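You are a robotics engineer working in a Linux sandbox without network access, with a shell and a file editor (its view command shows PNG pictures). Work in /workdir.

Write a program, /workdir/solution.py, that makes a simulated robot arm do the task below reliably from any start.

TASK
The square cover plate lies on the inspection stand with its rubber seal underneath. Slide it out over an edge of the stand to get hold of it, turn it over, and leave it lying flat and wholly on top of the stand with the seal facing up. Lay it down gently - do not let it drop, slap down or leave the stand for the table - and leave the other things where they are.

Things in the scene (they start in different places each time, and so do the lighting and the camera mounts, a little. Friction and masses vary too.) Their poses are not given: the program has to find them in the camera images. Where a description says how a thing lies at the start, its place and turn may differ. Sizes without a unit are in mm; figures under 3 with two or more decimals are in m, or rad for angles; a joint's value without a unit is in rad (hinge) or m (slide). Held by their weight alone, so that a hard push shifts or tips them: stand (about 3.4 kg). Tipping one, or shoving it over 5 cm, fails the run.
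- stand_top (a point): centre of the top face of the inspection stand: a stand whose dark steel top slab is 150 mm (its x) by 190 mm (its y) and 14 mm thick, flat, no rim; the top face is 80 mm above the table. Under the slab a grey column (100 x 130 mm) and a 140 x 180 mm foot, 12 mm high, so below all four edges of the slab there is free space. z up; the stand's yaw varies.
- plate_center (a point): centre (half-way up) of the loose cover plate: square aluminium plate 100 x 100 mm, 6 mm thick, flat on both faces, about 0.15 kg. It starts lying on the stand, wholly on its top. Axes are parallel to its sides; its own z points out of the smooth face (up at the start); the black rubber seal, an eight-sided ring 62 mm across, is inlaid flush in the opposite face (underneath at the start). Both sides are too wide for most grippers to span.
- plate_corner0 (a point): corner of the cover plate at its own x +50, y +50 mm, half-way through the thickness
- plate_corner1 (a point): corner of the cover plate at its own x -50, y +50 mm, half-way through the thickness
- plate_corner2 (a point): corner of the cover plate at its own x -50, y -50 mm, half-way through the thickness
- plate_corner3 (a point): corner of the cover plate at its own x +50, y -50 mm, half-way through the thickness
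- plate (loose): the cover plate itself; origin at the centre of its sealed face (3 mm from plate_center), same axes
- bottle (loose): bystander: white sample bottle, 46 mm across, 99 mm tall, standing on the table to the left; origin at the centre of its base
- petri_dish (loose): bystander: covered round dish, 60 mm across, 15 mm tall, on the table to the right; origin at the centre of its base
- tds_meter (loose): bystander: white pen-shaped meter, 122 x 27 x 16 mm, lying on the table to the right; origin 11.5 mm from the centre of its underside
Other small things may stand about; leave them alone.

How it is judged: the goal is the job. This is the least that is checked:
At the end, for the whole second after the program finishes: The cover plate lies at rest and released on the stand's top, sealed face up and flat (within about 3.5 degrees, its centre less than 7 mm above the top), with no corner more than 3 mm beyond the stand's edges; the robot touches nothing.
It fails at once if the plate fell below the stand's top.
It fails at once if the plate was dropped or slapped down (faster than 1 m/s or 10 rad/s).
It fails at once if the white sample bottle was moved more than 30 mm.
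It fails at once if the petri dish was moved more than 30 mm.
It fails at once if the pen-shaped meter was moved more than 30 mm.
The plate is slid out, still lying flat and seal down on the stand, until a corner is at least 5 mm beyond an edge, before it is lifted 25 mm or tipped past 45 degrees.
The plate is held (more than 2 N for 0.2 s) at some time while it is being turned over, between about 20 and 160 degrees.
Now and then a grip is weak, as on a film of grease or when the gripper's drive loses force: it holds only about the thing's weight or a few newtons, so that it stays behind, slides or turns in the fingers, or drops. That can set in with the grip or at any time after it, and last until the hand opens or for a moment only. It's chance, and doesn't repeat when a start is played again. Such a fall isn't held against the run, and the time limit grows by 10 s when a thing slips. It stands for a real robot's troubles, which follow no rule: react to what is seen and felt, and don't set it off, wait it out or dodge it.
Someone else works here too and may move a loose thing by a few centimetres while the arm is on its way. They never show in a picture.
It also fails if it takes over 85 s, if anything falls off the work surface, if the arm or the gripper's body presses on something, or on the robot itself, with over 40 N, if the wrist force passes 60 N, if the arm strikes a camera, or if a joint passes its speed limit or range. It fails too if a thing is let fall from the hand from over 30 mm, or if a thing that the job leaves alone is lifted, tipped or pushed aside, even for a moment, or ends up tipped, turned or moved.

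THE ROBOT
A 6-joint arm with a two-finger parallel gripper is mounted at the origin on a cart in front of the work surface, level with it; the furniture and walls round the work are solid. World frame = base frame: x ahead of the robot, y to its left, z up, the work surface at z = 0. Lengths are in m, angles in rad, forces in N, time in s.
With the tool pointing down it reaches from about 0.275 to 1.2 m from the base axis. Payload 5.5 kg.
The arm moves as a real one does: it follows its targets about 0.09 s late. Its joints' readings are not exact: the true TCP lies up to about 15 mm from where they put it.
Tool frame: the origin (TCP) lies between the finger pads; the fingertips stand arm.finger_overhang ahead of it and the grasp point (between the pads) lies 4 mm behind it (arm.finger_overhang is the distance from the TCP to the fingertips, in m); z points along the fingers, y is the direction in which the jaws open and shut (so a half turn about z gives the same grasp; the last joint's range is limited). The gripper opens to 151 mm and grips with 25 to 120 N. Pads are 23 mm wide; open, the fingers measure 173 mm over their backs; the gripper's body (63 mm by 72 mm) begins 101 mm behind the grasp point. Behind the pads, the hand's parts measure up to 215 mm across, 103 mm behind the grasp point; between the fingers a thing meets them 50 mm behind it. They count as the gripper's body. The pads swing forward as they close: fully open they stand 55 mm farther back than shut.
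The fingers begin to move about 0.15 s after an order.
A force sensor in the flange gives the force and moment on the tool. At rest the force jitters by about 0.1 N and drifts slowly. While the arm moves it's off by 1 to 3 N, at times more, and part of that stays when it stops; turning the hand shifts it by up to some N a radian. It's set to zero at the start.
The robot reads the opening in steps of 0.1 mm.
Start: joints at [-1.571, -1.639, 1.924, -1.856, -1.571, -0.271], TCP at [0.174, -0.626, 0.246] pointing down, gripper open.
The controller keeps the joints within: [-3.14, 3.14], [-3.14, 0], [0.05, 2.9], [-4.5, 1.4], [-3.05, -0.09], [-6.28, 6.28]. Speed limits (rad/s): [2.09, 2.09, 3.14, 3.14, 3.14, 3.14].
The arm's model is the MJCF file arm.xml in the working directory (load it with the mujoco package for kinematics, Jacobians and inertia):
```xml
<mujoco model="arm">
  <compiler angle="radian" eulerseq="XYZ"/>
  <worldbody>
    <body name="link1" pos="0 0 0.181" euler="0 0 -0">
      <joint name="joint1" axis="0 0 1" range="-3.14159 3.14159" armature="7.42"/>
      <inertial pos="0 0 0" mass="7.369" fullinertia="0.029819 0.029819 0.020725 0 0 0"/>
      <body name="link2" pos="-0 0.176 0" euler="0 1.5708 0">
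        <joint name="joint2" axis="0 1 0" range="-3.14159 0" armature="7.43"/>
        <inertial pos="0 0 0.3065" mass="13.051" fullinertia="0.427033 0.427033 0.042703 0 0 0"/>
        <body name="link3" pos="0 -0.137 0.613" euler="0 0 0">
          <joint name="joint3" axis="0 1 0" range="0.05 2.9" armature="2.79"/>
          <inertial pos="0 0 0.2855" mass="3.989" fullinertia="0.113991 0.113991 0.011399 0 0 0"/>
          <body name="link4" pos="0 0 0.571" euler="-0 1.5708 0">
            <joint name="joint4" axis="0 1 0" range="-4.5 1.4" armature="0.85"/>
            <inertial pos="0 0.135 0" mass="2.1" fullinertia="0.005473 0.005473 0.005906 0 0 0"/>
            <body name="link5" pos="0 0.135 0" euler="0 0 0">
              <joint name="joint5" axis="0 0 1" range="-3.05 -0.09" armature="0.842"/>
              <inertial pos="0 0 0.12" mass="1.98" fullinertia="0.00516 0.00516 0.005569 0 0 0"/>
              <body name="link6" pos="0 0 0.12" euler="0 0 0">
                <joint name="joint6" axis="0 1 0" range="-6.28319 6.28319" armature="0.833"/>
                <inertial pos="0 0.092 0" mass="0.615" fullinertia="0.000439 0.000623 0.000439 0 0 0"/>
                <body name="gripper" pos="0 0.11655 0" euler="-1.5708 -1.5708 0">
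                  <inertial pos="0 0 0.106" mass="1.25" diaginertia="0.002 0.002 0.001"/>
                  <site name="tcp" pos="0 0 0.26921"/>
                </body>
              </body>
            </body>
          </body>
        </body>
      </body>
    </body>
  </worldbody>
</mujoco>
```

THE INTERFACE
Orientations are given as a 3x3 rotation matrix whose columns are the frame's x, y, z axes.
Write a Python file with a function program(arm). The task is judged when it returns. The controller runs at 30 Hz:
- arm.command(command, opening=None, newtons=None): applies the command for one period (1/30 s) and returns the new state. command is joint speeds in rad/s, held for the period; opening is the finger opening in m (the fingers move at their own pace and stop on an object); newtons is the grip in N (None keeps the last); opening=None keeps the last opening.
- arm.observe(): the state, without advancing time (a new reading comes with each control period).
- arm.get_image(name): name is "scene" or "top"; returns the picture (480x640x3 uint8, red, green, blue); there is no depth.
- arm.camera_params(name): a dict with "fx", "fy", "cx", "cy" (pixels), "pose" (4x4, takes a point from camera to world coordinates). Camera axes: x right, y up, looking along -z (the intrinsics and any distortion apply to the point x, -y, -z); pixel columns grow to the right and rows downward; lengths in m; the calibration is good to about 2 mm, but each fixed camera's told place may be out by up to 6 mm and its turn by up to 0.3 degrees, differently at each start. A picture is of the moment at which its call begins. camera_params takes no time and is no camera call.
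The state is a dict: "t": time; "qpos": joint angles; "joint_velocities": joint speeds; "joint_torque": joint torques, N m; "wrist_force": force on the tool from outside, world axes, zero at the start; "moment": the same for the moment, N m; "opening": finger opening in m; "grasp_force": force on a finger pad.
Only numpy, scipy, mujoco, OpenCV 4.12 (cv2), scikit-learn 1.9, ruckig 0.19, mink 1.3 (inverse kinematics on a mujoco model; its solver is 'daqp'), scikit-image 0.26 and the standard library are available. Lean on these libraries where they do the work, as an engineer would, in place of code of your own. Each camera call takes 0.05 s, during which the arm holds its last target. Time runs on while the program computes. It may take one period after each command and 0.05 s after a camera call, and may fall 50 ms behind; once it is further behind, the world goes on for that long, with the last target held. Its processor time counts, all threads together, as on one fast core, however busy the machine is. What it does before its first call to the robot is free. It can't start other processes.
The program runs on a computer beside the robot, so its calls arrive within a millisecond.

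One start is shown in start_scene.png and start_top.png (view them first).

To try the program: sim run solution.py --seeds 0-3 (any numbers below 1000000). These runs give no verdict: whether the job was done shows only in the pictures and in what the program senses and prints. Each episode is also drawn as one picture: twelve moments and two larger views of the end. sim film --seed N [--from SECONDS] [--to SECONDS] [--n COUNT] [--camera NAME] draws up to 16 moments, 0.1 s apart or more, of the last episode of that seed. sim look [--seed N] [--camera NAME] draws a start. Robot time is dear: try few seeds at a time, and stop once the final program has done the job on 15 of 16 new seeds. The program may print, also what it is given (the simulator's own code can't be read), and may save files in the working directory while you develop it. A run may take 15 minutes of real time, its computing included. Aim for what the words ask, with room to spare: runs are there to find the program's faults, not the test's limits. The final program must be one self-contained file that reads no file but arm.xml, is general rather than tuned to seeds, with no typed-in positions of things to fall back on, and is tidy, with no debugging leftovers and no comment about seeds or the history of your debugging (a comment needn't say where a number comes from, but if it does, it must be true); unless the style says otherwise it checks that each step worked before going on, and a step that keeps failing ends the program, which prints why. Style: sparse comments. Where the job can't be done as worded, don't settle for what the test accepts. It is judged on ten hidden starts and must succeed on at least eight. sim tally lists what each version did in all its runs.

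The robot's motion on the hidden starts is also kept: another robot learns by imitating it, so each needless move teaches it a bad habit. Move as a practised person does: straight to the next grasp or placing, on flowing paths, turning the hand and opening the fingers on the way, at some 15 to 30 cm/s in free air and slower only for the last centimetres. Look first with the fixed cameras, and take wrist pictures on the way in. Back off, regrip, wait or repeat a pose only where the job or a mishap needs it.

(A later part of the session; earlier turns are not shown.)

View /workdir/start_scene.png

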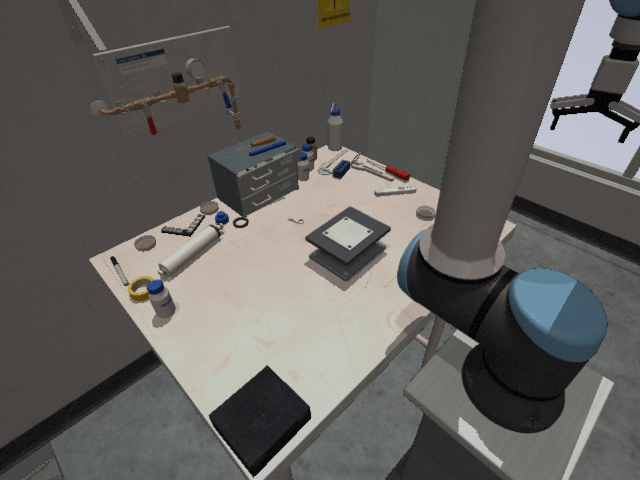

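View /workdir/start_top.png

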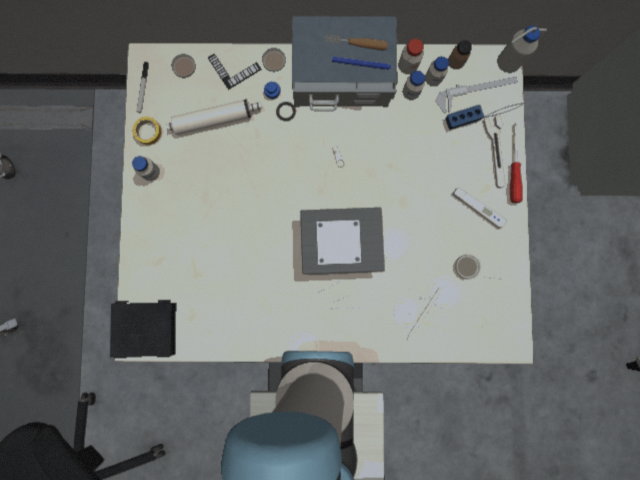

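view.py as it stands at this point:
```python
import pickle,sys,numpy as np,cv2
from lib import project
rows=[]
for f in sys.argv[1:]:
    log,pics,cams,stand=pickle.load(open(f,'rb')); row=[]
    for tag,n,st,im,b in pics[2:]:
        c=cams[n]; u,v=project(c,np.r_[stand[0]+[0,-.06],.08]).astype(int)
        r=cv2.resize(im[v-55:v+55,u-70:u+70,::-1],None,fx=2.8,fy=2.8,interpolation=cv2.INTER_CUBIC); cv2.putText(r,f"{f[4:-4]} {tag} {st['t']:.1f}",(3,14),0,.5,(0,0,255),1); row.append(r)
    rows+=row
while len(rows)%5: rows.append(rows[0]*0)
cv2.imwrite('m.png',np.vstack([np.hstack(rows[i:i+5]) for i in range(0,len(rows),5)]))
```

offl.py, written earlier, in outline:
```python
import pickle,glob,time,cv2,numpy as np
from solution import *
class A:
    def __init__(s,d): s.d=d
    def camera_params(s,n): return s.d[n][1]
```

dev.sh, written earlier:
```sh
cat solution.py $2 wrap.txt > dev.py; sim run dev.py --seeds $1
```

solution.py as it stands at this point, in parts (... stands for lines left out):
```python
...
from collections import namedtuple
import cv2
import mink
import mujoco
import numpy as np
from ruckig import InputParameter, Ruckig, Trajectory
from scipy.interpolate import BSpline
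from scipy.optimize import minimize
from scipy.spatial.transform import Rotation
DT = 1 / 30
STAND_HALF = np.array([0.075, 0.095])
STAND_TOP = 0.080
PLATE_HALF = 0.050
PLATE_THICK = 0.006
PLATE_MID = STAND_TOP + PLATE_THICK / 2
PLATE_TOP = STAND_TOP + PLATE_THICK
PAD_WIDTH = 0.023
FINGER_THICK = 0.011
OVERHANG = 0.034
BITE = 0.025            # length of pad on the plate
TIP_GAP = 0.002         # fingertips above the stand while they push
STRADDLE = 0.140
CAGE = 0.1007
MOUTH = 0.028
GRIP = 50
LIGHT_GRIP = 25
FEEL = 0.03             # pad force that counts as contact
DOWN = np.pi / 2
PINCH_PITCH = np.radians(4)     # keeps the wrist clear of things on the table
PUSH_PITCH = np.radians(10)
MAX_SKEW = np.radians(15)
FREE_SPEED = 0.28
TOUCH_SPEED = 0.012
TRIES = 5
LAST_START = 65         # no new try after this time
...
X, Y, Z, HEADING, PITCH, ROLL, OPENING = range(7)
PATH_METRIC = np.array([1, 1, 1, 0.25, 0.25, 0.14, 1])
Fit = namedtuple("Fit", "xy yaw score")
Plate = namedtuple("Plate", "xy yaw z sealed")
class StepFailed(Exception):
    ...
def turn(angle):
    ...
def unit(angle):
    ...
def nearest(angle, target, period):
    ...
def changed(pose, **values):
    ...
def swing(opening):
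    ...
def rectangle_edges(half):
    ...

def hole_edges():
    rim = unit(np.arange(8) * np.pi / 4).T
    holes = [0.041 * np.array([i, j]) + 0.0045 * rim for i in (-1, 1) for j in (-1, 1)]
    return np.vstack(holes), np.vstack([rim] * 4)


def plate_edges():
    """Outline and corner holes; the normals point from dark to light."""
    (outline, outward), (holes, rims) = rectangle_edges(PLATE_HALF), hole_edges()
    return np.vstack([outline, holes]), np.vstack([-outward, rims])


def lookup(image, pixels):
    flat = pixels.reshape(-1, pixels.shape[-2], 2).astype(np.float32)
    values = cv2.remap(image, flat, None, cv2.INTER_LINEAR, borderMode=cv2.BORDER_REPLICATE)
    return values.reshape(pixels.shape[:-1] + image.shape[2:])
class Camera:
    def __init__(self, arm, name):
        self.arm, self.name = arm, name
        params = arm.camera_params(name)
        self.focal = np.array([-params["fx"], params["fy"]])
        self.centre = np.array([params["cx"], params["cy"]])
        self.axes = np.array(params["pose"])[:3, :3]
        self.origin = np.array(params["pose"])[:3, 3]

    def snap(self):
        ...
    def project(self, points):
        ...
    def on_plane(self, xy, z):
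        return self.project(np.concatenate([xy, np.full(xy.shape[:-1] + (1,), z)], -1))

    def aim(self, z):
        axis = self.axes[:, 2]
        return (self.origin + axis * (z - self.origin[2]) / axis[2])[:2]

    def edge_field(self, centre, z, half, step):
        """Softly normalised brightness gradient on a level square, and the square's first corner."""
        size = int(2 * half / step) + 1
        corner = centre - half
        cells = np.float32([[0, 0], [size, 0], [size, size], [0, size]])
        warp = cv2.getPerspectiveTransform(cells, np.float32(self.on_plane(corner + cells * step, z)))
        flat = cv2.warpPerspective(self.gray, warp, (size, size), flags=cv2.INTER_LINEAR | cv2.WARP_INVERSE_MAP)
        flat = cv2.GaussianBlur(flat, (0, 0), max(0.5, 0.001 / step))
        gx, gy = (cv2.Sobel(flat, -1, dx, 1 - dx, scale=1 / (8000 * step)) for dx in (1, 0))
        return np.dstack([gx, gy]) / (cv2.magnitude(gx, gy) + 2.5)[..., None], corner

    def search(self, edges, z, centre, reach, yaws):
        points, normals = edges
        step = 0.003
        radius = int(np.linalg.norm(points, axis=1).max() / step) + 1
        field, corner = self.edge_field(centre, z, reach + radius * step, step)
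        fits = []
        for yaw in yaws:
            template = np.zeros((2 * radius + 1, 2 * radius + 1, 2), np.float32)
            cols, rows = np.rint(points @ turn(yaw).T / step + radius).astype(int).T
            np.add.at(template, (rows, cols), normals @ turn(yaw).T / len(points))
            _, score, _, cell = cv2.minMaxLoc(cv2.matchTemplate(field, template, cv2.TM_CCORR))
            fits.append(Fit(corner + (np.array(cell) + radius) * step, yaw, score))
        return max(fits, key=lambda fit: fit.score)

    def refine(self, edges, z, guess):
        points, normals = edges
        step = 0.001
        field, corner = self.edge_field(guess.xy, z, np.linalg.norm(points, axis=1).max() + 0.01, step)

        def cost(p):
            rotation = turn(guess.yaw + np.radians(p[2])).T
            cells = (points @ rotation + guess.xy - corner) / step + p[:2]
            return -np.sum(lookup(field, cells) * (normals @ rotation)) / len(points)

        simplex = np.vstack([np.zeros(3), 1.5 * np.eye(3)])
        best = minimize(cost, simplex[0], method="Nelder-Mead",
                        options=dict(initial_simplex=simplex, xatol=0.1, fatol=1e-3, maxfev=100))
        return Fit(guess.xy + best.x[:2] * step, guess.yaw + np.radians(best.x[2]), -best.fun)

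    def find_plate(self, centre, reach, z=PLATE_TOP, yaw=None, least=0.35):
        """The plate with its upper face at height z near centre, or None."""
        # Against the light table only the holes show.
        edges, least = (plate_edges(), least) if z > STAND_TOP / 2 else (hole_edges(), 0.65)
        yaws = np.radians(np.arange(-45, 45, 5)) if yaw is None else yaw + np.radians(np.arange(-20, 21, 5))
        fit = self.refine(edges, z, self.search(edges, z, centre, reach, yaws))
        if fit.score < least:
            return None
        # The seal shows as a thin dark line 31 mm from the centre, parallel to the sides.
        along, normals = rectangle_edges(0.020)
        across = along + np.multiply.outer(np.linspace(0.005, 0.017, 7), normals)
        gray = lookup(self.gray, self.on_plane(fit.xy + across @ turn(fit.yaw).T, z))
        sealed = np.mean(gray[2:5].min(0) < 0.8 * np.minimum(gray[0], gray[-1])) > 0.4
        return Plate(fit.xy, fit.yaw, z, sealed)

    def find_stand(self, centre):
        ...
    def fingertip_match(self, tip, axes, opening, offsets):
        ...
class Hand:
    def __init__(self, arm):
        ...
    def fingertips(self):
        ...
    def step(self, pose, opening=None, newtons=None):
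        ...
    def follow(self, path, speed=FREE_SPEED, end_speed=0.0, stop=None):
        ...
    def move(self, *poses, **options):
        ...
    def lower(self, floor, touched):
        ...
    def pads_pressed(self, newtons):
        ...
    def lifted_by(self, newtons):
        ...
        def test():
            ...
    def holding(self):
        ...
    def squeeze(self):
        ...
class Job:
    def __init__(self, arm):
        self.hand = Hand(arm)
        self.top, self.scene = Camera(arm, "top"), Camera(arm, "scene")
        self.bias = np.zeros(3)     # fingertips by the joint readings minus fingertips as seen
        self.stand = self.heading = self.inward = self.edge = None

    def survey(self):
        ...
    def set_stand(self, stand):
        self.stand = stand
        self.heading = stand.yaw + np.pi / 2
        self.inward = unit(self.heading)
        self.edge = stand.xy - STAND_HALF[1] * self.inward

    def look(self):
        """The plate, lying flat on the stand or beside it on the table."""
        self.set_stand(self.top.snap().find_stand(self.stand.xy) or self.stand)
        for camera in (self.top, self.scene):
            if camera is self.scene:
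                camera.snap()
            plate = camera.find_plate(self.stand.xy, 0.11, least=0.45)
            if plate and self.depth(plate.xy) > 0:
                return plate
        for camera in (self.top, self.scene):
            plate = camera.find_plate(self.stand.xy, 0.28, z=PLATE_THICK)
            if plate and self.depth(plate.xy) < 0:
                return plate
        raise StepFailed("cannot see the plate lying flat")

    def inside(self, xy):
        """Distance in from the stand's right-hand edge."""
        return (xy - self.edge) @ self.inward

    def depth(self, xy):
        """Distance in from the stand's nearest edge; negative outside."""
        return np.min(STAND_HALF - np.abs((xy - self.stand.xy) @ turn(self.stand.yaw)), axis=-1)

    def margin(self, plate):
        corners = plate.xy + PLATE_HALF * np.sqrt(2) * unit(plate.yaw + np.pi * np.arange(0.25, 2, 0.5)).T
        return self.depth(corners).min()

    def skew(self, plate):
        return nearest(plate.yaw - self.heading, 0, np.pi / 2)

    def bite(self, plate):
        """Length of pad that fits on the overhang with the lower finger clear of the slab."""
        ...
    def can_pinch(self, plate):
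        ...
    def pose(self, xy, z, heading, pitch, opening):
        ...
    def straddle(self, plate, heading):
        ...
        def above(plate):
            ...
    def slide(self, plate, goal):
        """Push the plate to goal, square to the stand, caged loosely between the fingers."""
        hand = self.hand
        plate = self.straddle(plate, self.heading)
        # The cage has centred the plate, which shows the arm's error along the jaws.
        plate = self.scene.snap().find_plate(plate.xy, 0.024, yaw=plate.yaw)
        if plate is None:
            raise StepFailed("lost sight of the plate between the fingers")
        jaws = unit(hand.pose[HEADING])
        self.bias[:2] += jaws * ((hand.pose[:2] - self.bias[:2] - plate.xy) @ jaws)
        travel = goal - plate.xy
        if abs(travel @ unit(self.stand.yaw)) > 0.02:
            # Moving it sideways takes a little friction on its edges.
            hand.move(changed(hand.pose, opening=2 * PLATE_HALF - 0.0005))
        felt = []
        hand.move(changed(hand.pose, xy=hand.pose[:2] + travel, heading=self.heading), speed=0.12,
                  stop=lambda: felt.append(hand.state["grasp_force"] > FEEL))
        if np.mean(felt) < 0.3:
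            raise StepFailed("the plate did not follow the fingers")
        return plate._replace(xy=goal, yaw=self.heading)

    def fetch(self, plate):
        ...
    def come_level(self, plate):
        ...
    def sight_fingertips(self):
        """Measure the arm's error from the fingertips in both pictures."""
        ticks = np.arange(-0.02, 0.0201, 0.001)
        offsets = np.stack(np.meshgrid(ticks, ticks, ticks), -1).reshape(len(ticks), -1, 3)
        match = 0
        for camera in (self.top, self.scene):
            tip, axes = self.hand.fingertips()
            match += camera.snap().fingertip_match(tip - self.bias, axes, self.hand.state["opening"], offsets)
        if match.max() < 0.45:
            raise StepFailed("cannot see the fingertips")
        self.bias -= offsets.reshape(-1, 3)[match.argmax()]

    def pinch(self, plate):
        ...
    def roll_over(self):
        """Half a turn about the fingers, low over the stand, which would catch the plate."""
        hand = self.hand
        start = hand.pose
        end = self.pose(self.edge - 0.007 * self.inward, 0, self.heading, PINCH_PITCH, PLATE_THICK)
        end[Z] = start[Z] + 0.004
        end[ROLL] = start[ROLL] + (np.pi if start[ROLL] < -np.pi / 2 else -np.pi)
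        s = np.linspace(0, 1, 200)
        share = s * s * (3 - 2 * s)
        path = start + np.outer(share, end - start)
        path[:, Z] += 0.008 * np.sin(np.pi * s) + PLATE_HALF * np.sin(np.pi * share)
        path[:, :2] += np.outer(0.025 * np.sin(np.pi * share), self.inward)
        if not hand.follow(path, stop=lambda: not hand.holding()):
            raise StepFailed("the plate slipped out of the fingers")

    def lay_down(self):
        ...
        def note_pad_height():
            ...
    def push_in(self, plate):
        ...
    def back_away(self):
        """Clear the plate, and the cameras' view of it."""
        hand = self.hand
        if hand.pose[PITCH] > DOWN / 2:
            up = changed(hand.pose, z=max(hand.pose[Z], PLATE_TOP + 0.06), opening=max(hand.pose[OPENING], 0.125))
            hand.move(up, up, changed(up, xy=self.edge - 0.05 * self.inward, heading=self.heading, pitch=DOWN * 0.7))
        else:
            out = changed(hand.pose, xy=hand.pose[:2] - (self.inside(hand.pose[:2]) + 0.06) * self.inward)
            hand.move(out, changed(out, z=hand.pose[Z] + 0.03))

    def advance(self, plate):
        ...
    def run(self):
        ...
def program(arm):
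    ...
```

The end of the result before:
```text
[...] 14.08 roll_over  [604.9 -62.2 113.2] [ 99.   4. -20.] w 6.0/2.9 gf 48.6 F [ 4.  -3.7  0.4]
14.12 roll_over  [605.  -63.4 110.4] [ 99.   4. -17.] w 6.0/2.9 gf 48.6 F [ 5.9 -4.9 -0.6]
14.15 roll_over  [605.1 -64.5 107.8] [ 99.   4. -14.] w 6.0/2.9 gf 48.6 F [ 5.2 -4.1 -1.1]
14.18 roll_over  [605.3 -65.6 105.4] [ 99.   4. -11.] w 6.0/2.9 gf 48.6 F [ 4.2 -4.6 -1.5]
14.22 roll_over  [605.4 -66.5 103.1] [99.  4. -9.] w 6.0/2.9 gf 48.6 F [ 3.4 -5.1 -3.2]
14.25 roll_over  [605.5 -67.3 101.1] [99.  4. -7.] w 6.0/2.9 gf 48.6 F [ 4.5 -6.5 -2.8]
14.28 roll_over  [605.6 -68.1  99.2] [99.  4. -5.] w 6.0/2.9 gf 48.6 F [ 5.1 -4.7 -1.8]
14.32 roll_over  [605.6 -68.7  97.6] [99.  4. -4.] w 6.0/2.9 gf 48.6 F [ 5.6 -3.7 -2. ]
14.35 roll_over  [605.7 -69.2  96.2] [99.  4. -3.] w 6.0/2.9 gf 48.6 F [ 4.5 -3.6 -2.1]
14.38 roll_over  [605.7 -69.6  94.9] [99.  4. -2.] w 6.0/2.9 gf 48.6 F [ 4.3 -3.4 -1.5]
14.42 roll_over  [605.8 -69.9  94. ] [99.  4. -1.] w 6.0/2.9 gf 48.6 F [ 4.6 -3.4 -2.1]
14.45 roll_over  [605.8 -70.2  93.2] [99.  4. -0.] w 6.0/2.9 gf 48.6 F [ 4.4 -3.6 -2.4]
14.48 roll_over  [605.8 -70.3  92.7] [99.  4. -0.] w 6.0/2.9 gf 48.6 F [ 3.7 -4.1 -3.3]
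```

```bash
cd /workdir; python - <<'E'
s=open('solution.py').read()
def rep(a,b):
    global s
    assert s.count(a)==1,(a,s.count(a)); s=s.replace(a,b)
rep("GRIP = 50\n","GRIP = 35\n")
rep('''        if not hand.follow(path, stop=lambda: not hand.holding()):
            raise StepFailed("the plate slipped out of the fingers")
''','''        pressed = hand.lifted_by(9.0)
        while not hand.follow(path, stop=lambda: pressed() or not hand.holding()):
            if not hand.holding():
                raise StepFailed("the plate slipped out of the fingers")
            # The plate has shifted in the fingers and presses on the stand: go on higher up.
            path = path[min(np.argmin(np.abs(path[:, ROLL] - hand.pose[ROLL])), len(path) - 2):]
            path[:, Z] += 0.015
            hand.step(changed(hand.pose, z=hand.pose[Z] + 0.004))
            hand.move(path[0])
            pressed = hand.lifted_by(9.0)
''')
open('solution.py','w').write(s)
E
cat > injB.txt <<'E'

_st=Hand.step
_k={'n':0}
def _step(self,pose,opening=None,newtons=None):
    if self.arm.tag=='roll_over' and _k['n']==0 and pose[ROLL]>-np.pi+np.radians(ANG):
        _k['n']=1; p0=self.pose.copy()
        for _ in range(8): _st(self,self.pose,W)
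        self.speed=0
        self.move(changed(self.pose,xy=self.pose[:2]-BACK*unit(self.pose[HEADING])),speed=.1)
        for _ in range(10): _st(self,self.pose,0.0)
        if self.holding(): self.move(p0,speed=.05)
        return
    _st(self,pose,opening,newtons)
Hand.step=_step
E
rm -f d/r_*; F='grep -v -e drawn -e printed'
(cat injB.txt; echo "ANG=45;W=.012;BACK=.035") > i.txt; sh dev.sh 105 i.txt | $F;  (cat injB.txt; echo "ANG=45;W=.03;BACK=.06") > i.txt; sh dev.sh 106 i.txt | $F; (cat injB.txt; echo "ANG=130;W=.03;BACK=.06") > i.txt; sh dev.sh 103 i.txt | $F; python view.py d/r_*
```

View /workdir/m.png

```text
seed 105: ran (22.44 s, 0.28 s of it while the program computed)
  peaks (forces smoothed over 0.04 s; joint_speed as a share of its limit): {'wrist_N': 22.74, 'joint_speed': 0.63}
      0.3 survey bias [0. 0. 0.] dF [0. 0. 0.] gf 0-0 w 0.0 -> [ -1.6 -16.5] 1.1 0.086 False ['t0.86', 't0.87', 's0.84']
      6.1 straddle bias [0.  0.  7.5] dF [16.  9. 21.] gf 0-10 w 101.0 -> [ -2.9 -16.4] 2.0 0.086 False ['s0.57']
      7.1 slide bias [ 0.2 -9.3  7.5] dF [16.  9. 21.] gf 0-10 w 100.7 -> [  0. -79.] 0.0 0.086 False ['s0.55']
      9.2 come_level bias [ 0.2 -9.3  7.5] dF [ 3. 12.  7.] gf 0-0 w 28.1 -> None []
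      9.3 sight_fingertips bias [  0.2 -11.3  -2.5] dF [0. 0. 0.] gf 0-0 w 0.0 -> None ['F0.80', 'F1.00']
     11.0 pinch bias [  0.2 -11.3  -2.5] dF [1. 3. 4.] gf 0-36 w 4.0 -> None ['t0.75']
     16.3 roll_over bias [  0.2 -11.3  -2.5] dF [13. 16. 29.] gf 0-49 w 3.5 -> None []
     18.1 lay_down bias [  0.2 -11.3   0.5] dF [4. 2. 3.] gf 0-35 w 27.6 -> [  0.  -71.8] -0.0 0.086 True ['t0.74']
     20.1 push_in bias [  0.2 -11.3   0.5] dF [3. 5. 2.] gf 0-1 w 0.0 -> None []
     21.0 back_away bias [  0.2 -11.3   0.5] dF [1. 4. 3.] gf 0-0 w 0.0 -> None []
     21.1 look bias [  0.2 -11.3   0.5] dF [0. 0. 0.] gf 0-0 w 0.0 -> [  0.1 -25.2] -0.3 0.086 True ['t0.88', 't0.87']
    Done: the plate lies seal up, 20 mm inside the stand's edges.
    d/r_533_29.pkl -0.0
1 run
seed 106: ran (22.61 s, 0.31 s of it while the program computed)
  peaks (forces smoothed over 0.04 s; joint_speed as a share of its limit): {'wrist_N': 11.59, 'joint_speed': 0.68}
      0.3 survey bias [0. 0. 0.] dF [0. 0. 0.] gf 0-0 w 0.0 -> [ 1.5 -5.6] 1.8 0.086 False ['t0.87', 't0.83', 's0.82']
      6.2 straddle bias [0.  0.  7.9] dF [12.  6. 18.] gf 0-9 w 101.0 -> [ 1.  -5.3] 1.7 0.086 False ['s0.52']
      7.2 slide bias [-0.2  0.9  7.9] dF [12.  6. 18.] gf 0-9 w 100.7 -> [  0. -79.] 0.0 0.086 False ['s0.53']
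      9.3 come_level bias [-0.2  0.9  7.9] dF [2. 5. 3.] gf 0-1 w 28.1 -> None []
      9.4 sight_fingertips bias [ 7.8  1.9 -1.1] dF [0. 0. 0.] gf 0-0 w 0.0 -> None ['F0.83', 'F1.01']
     11.1 pinch bias [ 7.8  1.9 -1.1] dF [2. 3. 2.] gf 0-36 w 3.9 -> None ['t0.82']
     16.4 roll_over bias [ 7.8  1.9 -1.1] dF [ 9.  6. 10.] gf 0-37 w 3.1 -> None []
     18.3 lay_down bias [7.8 1.9 1. ] dF [3. 2. 3.] gf 0-37 w 27.7 -> [  0.  -69.7] 0.0 0.086 True ['t0.80']
     20.2 push_in bias [7.8 1.9 1. ] dF [2. 5. 3.] gf 0-1 w 0.0 -> None []
     21.2 back_away bias [7.8 1.9 1. ] dF [2. 3. 2.] gf 0-0 w 0.0 -> None []
     21.3 look bias [7.8 1.9 1. ] dF [0. 0. 0.] gf 0-0 w 0.0 -> [ -0.5 -25.4] -0.3 0.086 True ['t0.85', 't0.89']
    Done: the plate lies seal up, 19 mm inside the stand's edges.
    d/r_583_28.pkl 9.0
1 run
seed 103: ran (42.26 s, 0.41 s of it while the program computed)
  peaks (forces smoothed over 0.04 s; joint_speed as a share of its limit): {'wrist_N': 15.6, 'joint_speed': 0.62}
      0.3 survey bias [0. 0. 0.] dF [0. 0. 0.] gf 0-0 w 0.0 -> [  1.3 -29.3] -7.9 0.086 False ['t0.87', 't0.87', 's0.82']
      5.8 straddle bias [0.  0.  7.9] dF [11. 11. 20.] gf 0-9 w 101.0 -> [  0.3 -28.1] -7.6 0.086 False ['s0.44']
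      6.8 slide bias [  0.6 -13.7   7.9] dF [11. 11. 20.] gf 0-9 w 100.7 -> [ -0. -79.] 0.0 0.086 False ['s0.59']
      8.9 come_level bias [  0.6 -13.7   7.9] dF [2. 5. 5.] gf 0-0 w 28.1 -> None []
      9.0 sight_fingertips bias [  4.6 -12.7  -1.1] dF [0. 0. 0.] gf 0-0 w 0.0 -> None ['F0.83', 'F1.22']
     10.7 pinch bias [  4.6 -12.7  -1.1] dF [1. 3. 2.] gf 0-36 w 4.0 -> None ['t0.73']
     15.2 roll_over bias [  4.6 -12.7  -1.1] dF [4. 3. 6.] gf 0-36 w 0.0 -> EXC []
    Step failed: the plate slipped out of the fingers.
     16.1 back_away bias [  4.6 -12.7  -1.1] dF [2. 4. 2.] gf 0-0 w 0.0 -> None []
     16.1 look bias [  4.6 -12.7  -1.1] dF [0. 0. 0.] gf 0-0 w 0.0 -> [-14.5 -82.2] -41.0 0.086 True ['t0.63', 't0.77']
     20.7 straddle bias [  4.6 -12.7   7.5] dF [11.  4. 18.] gf 0-7 w 101.0 -> [-14.5 -82.2] -41.0 0.086 True ['s0.28']
     20.8 slide bias [  4.6 -12.7   7.5] dF [11.  4. 18.] gf 0-7 w 101.0 -> EXC ['s0.27']
    Step failed: lost sight of the plate between the fingers.
     22.3 back_away bias [  4.6 -12.7   7.5] dF [3. 4. 4.] gf 0-0 w 125.0 -> None []
     22.4 look bias [  4.6 -12.7   7.5] dF [0. 0. 0.] gf 0-0 w 0.0 -> [-14.3 -82.3] -41.1 0.086 True ['t0.64', 't0.71']
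     26.9 straddle bias [  4.6 -12.7   7.4] dF [13.  6. 23.] gf 0-10 w 101.0 -> [-14.3 -82.3] -41.1 0.086 True ['s0.28']
     26.9 slide bias [  4.6 -12.7   7.4] dF [13.  6. 23.] gf 0-10 w 101.0 -> EXC ['s0.26']
    Step failed: lost sight of the plate between the fingers.
     28.5 back_away bias [  4.6 -12.7   7.4] dF [3. 4. 3.] gf 0-0 w 125.0 -> None []
     28.6 look bias [  4.6 -12.7   7.4] dF [0. 0. 0.] gf 0-0 w 0.0 -> [-14.7 -81.9] -41.4 0.086 True ['t0.63', 't0.71']
     33.0 straddle bias [  4.6 -12.7   7.6] dF [ 7.  4. 13.] gf 0-6 w 101.0 -> [-14.7 -81.9] -41.4 0.086 True ['s0.28']
     33.1 slide bias [  4.6 -12.7   7.6] dF [ 7.  4. 13.] gf 0-6 w 101.0 -> EXC ['s0.27']
    Step failed: lost sight of the plate between the fingers.
     34.6 back_away bias [  4.6 -12.7   7.6] dF [3. 4. 3.] gf 0-0 w 125.0 -> None []
     34.7 look bias [  4.6 -12.7   7.6] dF [0. 0. 0.] gf 0-0 w 0.0 -> [-14. -81.] -41.2 0.086 True ['t0.62', 't0.71']
     39.2 straddle bias [  4.6 -12.7   7.5] dF [11.  5. 19.] gf 0-9 w 101.0 -> [-14. -81.] -41.2 0.086 True ['s0.28']
     39.3 slide bias [  4.6 -12.7   7.5] dF [11.  5. 19.] gf 0-9 w 101.0 -> EXC ['s0.28']
    Step failed: lost sight of the plate between the fingers.
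     40.8 back_away bias [  4.6 -12.7   7.5] dF [4. 4. 4.] gf 0-0 w 125.0 -> None []
     41.0 look bias [  4.6 -12.7   7.5] dF [0. 0. 0.] gf 0-0 w 0.0 -> [-13.1 -80.7] -41.4 0.086 True ['t0.62', 't0.71']
    Stopped: the plate is not in place after 5 tries.
    d/r_559_-79.pkl 10.0
1 run
```

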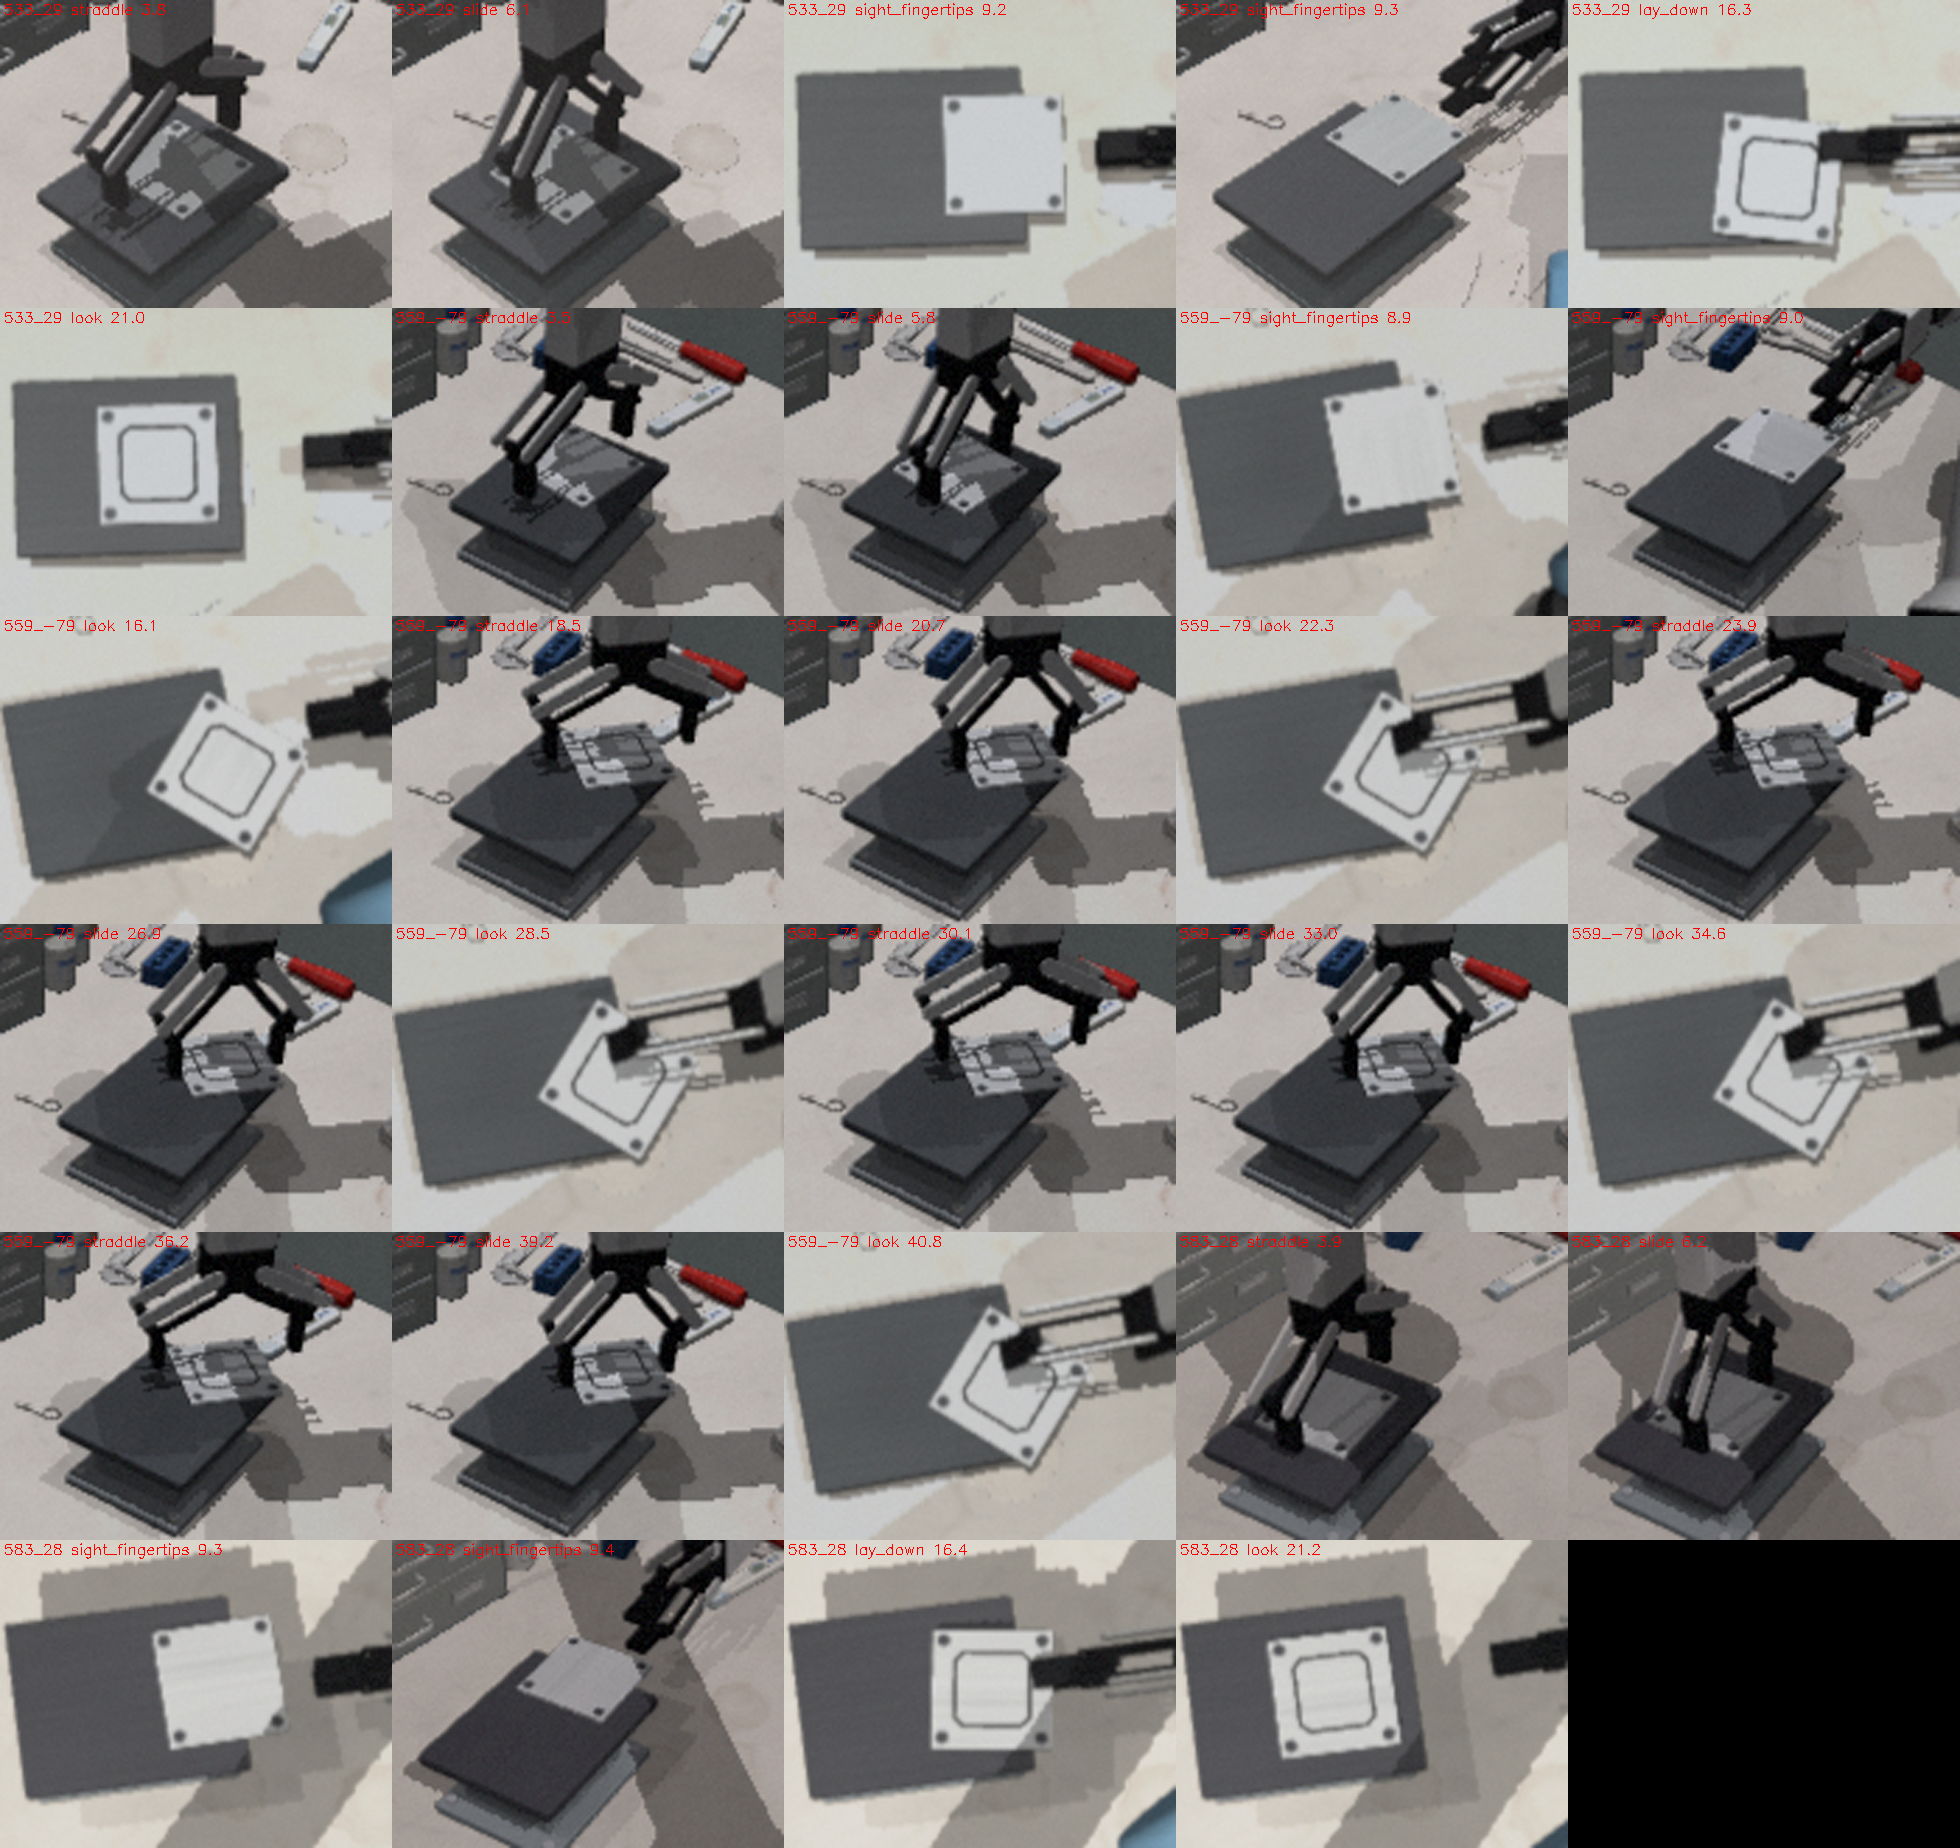

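```bash
cd /workdir; python - <<'E'
s=open('solution.py').read()
def rep(a,b):
    global s
    assert s.count(a)==1,(a,s.count(a)); s=s.replace(a,b)
rep('''def plate_edges():
    """Outline and corner holes; the normals point from dark to light."""
    (outline, outward), (holes, rims) = rectangle_edges(PLATE_HALF), hole_edges()
    return np.vstack([outline, holes]), np.vstack([-outward, rims])
''','''def plate_edges(keep=slice(None)):
    """Outline and corner holes; the normals point from dark to light."""
    (outline, outward), (holes, rims) = rectangle_edges(PLATE_HALF), hole_edges()
    return np.vstack([outline[keep], holes]), np.vstack([-outward[keep], rims])


def depth(stand, xy):
    """Distance in from the stand's nearest edge; negative outside."""
    return np.min(STAND_HALF - np.abs((xy - stand.xy) @ turn(stand.yaw)), axis=-1)
''')
rep('''    def depth(self, xy):
        """Distance in from the stand's nearest edge; negative outside."""
        return np.min(STAND_HALF - np.abs((xy - self.stand.xy) @ turn(self.stand.yaw)), axis=-1)

''','')
s=s.replace("self.depth(","depth(self.stand, ")
rep('''        fit = self.refine(edges, z, self.search(edges, z, centre, reach, yaws))
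''','''        fit = self.search(edges, z, centre, reach, yaws)
        if self.stand and z > STAND_TOP / 2 and depth(self.stand, fit.xy) > 0:
            edges = plate_edges(depth(self.stand, fit.xy + rectangle_edges(PLATE_HALF)[0] @ turn(fit.yaw).T) > 0.002)
        fit = self.refine(edges, z, fit)
''')
rep('''        self.origin = np.array(params["pose"])[:3, 3]
''','''        self.origin = np.array(params["pose"])[:3, 3]
        self.gray = self.stand = None
''')
rep("        self.stand = stand\n","        self.stand = self.top.stand = self.scene.stand = stand\n")
rep('''        plate = self.scene.snap().find_plate(plate.xy, 0.024, yaw=plate.yaw)
        if plate is None:
            raise StepFailed("lost sight of the plate between the fingers")
''','''        seen = self.scene.snap().find_plate(plate.xy, 0.024, yaw=plate.yaw)
        if not seen and not self.sighted:
            raise StepFailed("lost sight of the plate between the fingers")
        plate = seen or plate
''')
rep('''        self.stand = self.heading''','''        self.sighted = False        # whether the fingertips have been seen yet
        self.stand = self.heading''')
rep('''[match.argmax()]
''','''[match.argmax()]
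        self.sighted = True
''')
rep("xy=self.edge - 0.05 * self.inward, heading","xy=self.edge - 0.11 * self.inward, heading")
open('solution.py','w').write(s)
E
cat > offl3.py <<'E'
import pickle,glob,sys,time,cv2,numpy as np
from solution import *
from offl import A
_r=Camera.refine; last=[0]
def r(s,*a): last[0]=_r(s,*a); return last[0]
Camera.refine=r
for f in glob.glob('d/r_*'):
    log,pics,cams,stand=pickle.load(open(f,'rb'))
    for tag,n,st,im,b in pics[2:12]:
        c=Camera(A({n:(im,cams[n])}),n).snap(); c.origin=cams[n]['origin']; c.stand=Fit(*stand)
        p=c.find_plate(stand[0],.11,least=0); fit=last[0]; o=[]
        for d in np.array([[.04,0],[-.04,0],[0,.04],[0,-.04]]): c.find_plate(fit.xy+d,.025,least=0); o.append(last[0].score)
        print('  ',f,tag,n,((fit.xy-stand[0])@turn(stand[1])*1000).round(1),round(np.degrees(fit.yaw-stand[1]),1),bool(p.sealed),round(fit.score,2),'false',round(max(o),2))
E
python offl3.py
```

```text
   d/r_533_29.pkl straddle scene [ -3.2 -16.9] 2.1 False 0.57 false 0.35
   d/r_533_29.pkl slide scene [-1.9 -7.8] 0.8 False 0.55 false 0.26
   d/r_533_29.pkl sight_fingertips top [  0.2 -77.3] -0.6 False 0.87 false 0.31
   d/r_533_29.pkl sight_fingertips scene [  0.6 -77.4] -0.1 False 0.82 false 0.8
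   d/r_533_29.pkl lay_down top [-20.4 -68.2] -8.1 True 0.81 false 0.42
   d/r_533_29.pkl look top [  0.1 -25.2] -0.3 True 0.87 false 0.37
   d/r_559_-79.pkl straddle scene [  0.8 -28.1] -7.5 False 0.44 false 0.32
   d/r_559_-79.pkl slide scene [  4.  -15.7] -8.8 False 0.59 false 0.3
   d/r_559_-79.pkl sight_fingertips top [  1.6 -76.4] -0.3 False 0.88 false 0.35
   d/r_559_-79.pkl sight_fingertips scene [  1.7 -76.2] -0.0 False 0.82 false 0.33
   d/r_559_-79.pkl look top [-14.1 -82.3] -41.2 True 0.88 false 0.27
   d/r_559_-79.pkl straddle scene [-14.  -82.4] -41.2 True 0.71 false 0.38
   d/r_559_-79.pkl slide scene [  -4.2 -106.1] -52.3 False 0.27 false 0.45
   d/r_559_-79.pkl look top [-14.  -82.2] -41.3 True 0.87 false 0.26
   d/r_559_-79.pkl straddle scene [-13.4 -82.3] -41.6 True 0.71 false 0.4
   d/r_559_-79.pkl slide scene [  -3.  -104.7] -53.2 False 0.27 false 0.58
   d/r_583_28.pkl straddle scene [ 0.9 -5.3] 1.6 False 0.52 false 0.28
   d/r_583_28.pkl slide scene [ 1.1 -6.5] 1.8 False 0.53 false 0.2
   d/r_583_28.pkl sight_fingertips top [  1.7 -78.3] 1.4 False 0.88 false 0.31
   d/r_583_28.pkl sight_fingertips scene [  1.8 -78.4] 1.4 False 0.8 false 0.31
   d/r_583_28.pkl lay_down top [ -3.7 -67.3] -8.3 True 0.89 false 0.36
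   d/r_583_28.pkl look top [ -0.5 -25.4] -0.3 True 0.89 false 0.4
```

```bash
cd /workdir; python - <<'E'
s=open('solution.py').read()
def rep(a,b):
    global s
    assert s.count(a)==1,(a,s.count(a)); s=s.replace(a,b)
rep("def plate_edges(keep=slice(None)):","def plate_edges():")
rep("np.vstack([outline[keep], holes]), np.vstack([-outward[keep], rims])","np.vstack([outline, holes]), np.vstack([-outward, rims])")
rep('''        fit = self.search(edges, z, centre, reach, yaws)
        if self.stand and z > STAND_TOP / 2 and depth(self.stand, fit.xy) > 0:
            edges = plate_edges(depth(self.stand, fit.xy + rectangle_edges(PLATE_HALF)[0] @ turn(fit.yaw).T) > 0.002)
        fit = self.refine(edges, z, fit)
''','''        fit = self.refine(edges, z, self.search(edges, z, centre, reach, yaws, self.stand), self.stand)
''')
rep('''def depth(stand, xy):
    """Distance in from the stand's nearest edge; negative outside."""
    return np.min(STAND_HALF - np.abs((xy - stand.xy) @ turn(stand.yaw)), axis=-1)
''','''def corners(thing, half):
    return thing.xy + (half * np.array([[1, 1], [-1, 1], [-1, -1], [1, -1]])) @ turn(thing.yaw).T


def gradient(image, step):
    """Brightness gradient, softly normalised so that shadows matter little."""
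    gx, gy = (cv2.Sobel(image, -1, dx, 1 - dx, scale=1 / (8000 * step)) for dx in (1, 0))
    return np.dstack([gx, gy]) / (cv2.magnitude(gx, gy) + 2.5)[..., None]
''')
s=s.replace("depth(self.stand, ","self.depth(")
rep('''    def margin(self, plate):
        corners = plate.xy + PLATE_HALF * np.sqrt(2) * unit(plate.yaw + np.pi * np.arange(0.25, 2, 0.5)).T
        return self.depth(corners).min()
''','''    def depth(self, xy):
        """Distance in from the stand's nearest edge; negative outside."""
        return np.min(STAND_HALF - np.abs((xy - self.stand.xy) @ turn(self.stand.yaw)), axis=-1)

    def margin(self, plate):
        return self.depth(corners(plate, PLATE_HALF)).min()
''')
rep('''    def edge_field(self, centre, z, half, step):
        """Softly normalised brightness gradient on a level square, and the square's first corner."""''','''    def edge_field(self, centre, z, half, step, stand):
        """The gradient on a level square, and the square's first corner."""''')
rep('''        gx, gy = (cv2.Sobel(flat, -1, dx, 1 - dx, scale=1 / (8000 * step)) for dx in (1, 0))
        return np.dstack([gx, gy]) / (cv2.magnitude(gx, gy) + 2.5)[..., None], corner
''','''        field = gradient(flat, step)
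        if stand:
            # Off the dark slab the plate's outline may have either contrast: keep only small dark spots.
            slab = np.rint((corners(stand, STAND_HALF - 0.001) - corner) / step).astype(np.int32)
            off = cv2.fillConvexPoly(np.ones((size, size), np.uint8), slab, 0)
            spots = cv2.morphologyEx(flat, cv2.MORPH_BLACKHAT, np.ones((int(0.014 / step) | 1,) * 2, np.uint8))
            field = np.where(off[..., None], gradient(-spots, step), field)
        return field, corner
''')
rep("def search(self, edges, z, centre, reach, yaws):","def search(self, edges, z, centre, reach, yaws, stand=None):")
rep("reach + radius * step, step)","reach + radius * step, step, stand)")
rep("def refine(self, edges, z, guess):","def refine(self, edges, z, guess, stand=None):")
rep(".max() + 0.01, step)",".max() + 0.01, step, stand)")
rep('''self.search(edges, z, centre, reach, yaws, self.stand), self.stand)''','''self.search(edges, z, centre, reach, yaws, stand), stand)''')
rep('''        edges, least = (plate_edges(), least) if z > STAND_TOP / 2 else (hole_edges(), 0.65)
''','''        edges, stand, least = (plate_edges(), self.stand, least) if z > STAND_TOP / 2 else (hole_edges(), None, 0.65)
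''')
open('solution.py','w').write(s)
w=open('wrap.txt').read().replace("def _r(self,e,z,g):","def _r(self,*a):").replace("_refine(self,e,z,g)","_refine(self,*a)")
open('wrap.txt','w').write(w)
E
python offl3.py
```

```text
   d/r_533_29.pkl straddle scene [ -3.2 -16.9] 2.1 False 0.57 false 0.34
   d/r_533_29.pkl slide scene [-1.9 -7.8] 0.8 False 0.55 false 0.26
   d/r_533_29.pkl sight_fingertips top [  0.1 -76. ] -0.9 False 0.75 false 0.32
   d/r_533_29.pkl sight_fingertips scene [  0.7 -77.9] -0.0 False 0.59 false 0.31
   d/r_533_29.pkl lay_down top [-20.1 -67.9] -7.6 True 0.69 false 0.31
   d/r_533_29.pkl look top [  0.1 -25.2] -0.3 True 0.87 false 0.29
   d/r_559_-79.pkl straddle scene [  0.8 -28.1] -7.5 False 0.44 false 0.32
   d/r_559_-79.pkl slide scene [  4.  -15.7] -8.8 False 0.59 false 0.23
   d/r_559_-79.pkl sight_fingertips top [  1.5 -75.6] -0.4 False 0.71 false 0.35
   d/r_559_-79.pkl sight_fingertips scene [  1.5 -76.5] -0.2 False 0.64 false 0.31
   d/r_559_-79.pkl look top [-14.4 -81.8] -41.1 True 0.77 false 0.28
   d/r_559_-79.pkl straddle scene [-14.8 -82.4] -41.3 True 0.44 false 0.23
   d/r_559_-79.pkl slide scene [-15.5 -82.6] -41.8 True 0.38 false 0.28
   d/r_559_-79.pkl look top [-13.7 -82.2] -41.4 True 0.72 false 0.26
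   d/r_559_-79.pkl straddle scene [-14.1 -82.2] -42.0 True 0.45 false 0.22
   d/r_559_-79.pkl slide scene [-15.  -82.5] -42.3 True 0.39 false 0.25
   d/r_583_28.pkl straddle scene [ 0.9 -5.3] 1.6 False 0.52 false 0.26
   d/r_583_28.pkl slide scene [ 1.1 -6.5] 1.8 False 0.53 false 0.22
   d/r_583_28.pkl sight_fingertips top [  1.9 -78.7] 1.0 False 0.66 false 0.3
   d/r_583_28.pkl sight_fingertips scene [  2.2 -78.4] 1.6 False 0.57 false 0.29
   d/r_583_28.pkl lay_down top [ -3.2 -67.8] -8.3 True 0.67 false 0.3
   d/r_583_28.pkl look top [ -0.5 -25.4] -0.3 True 0.89 false 0.33
```

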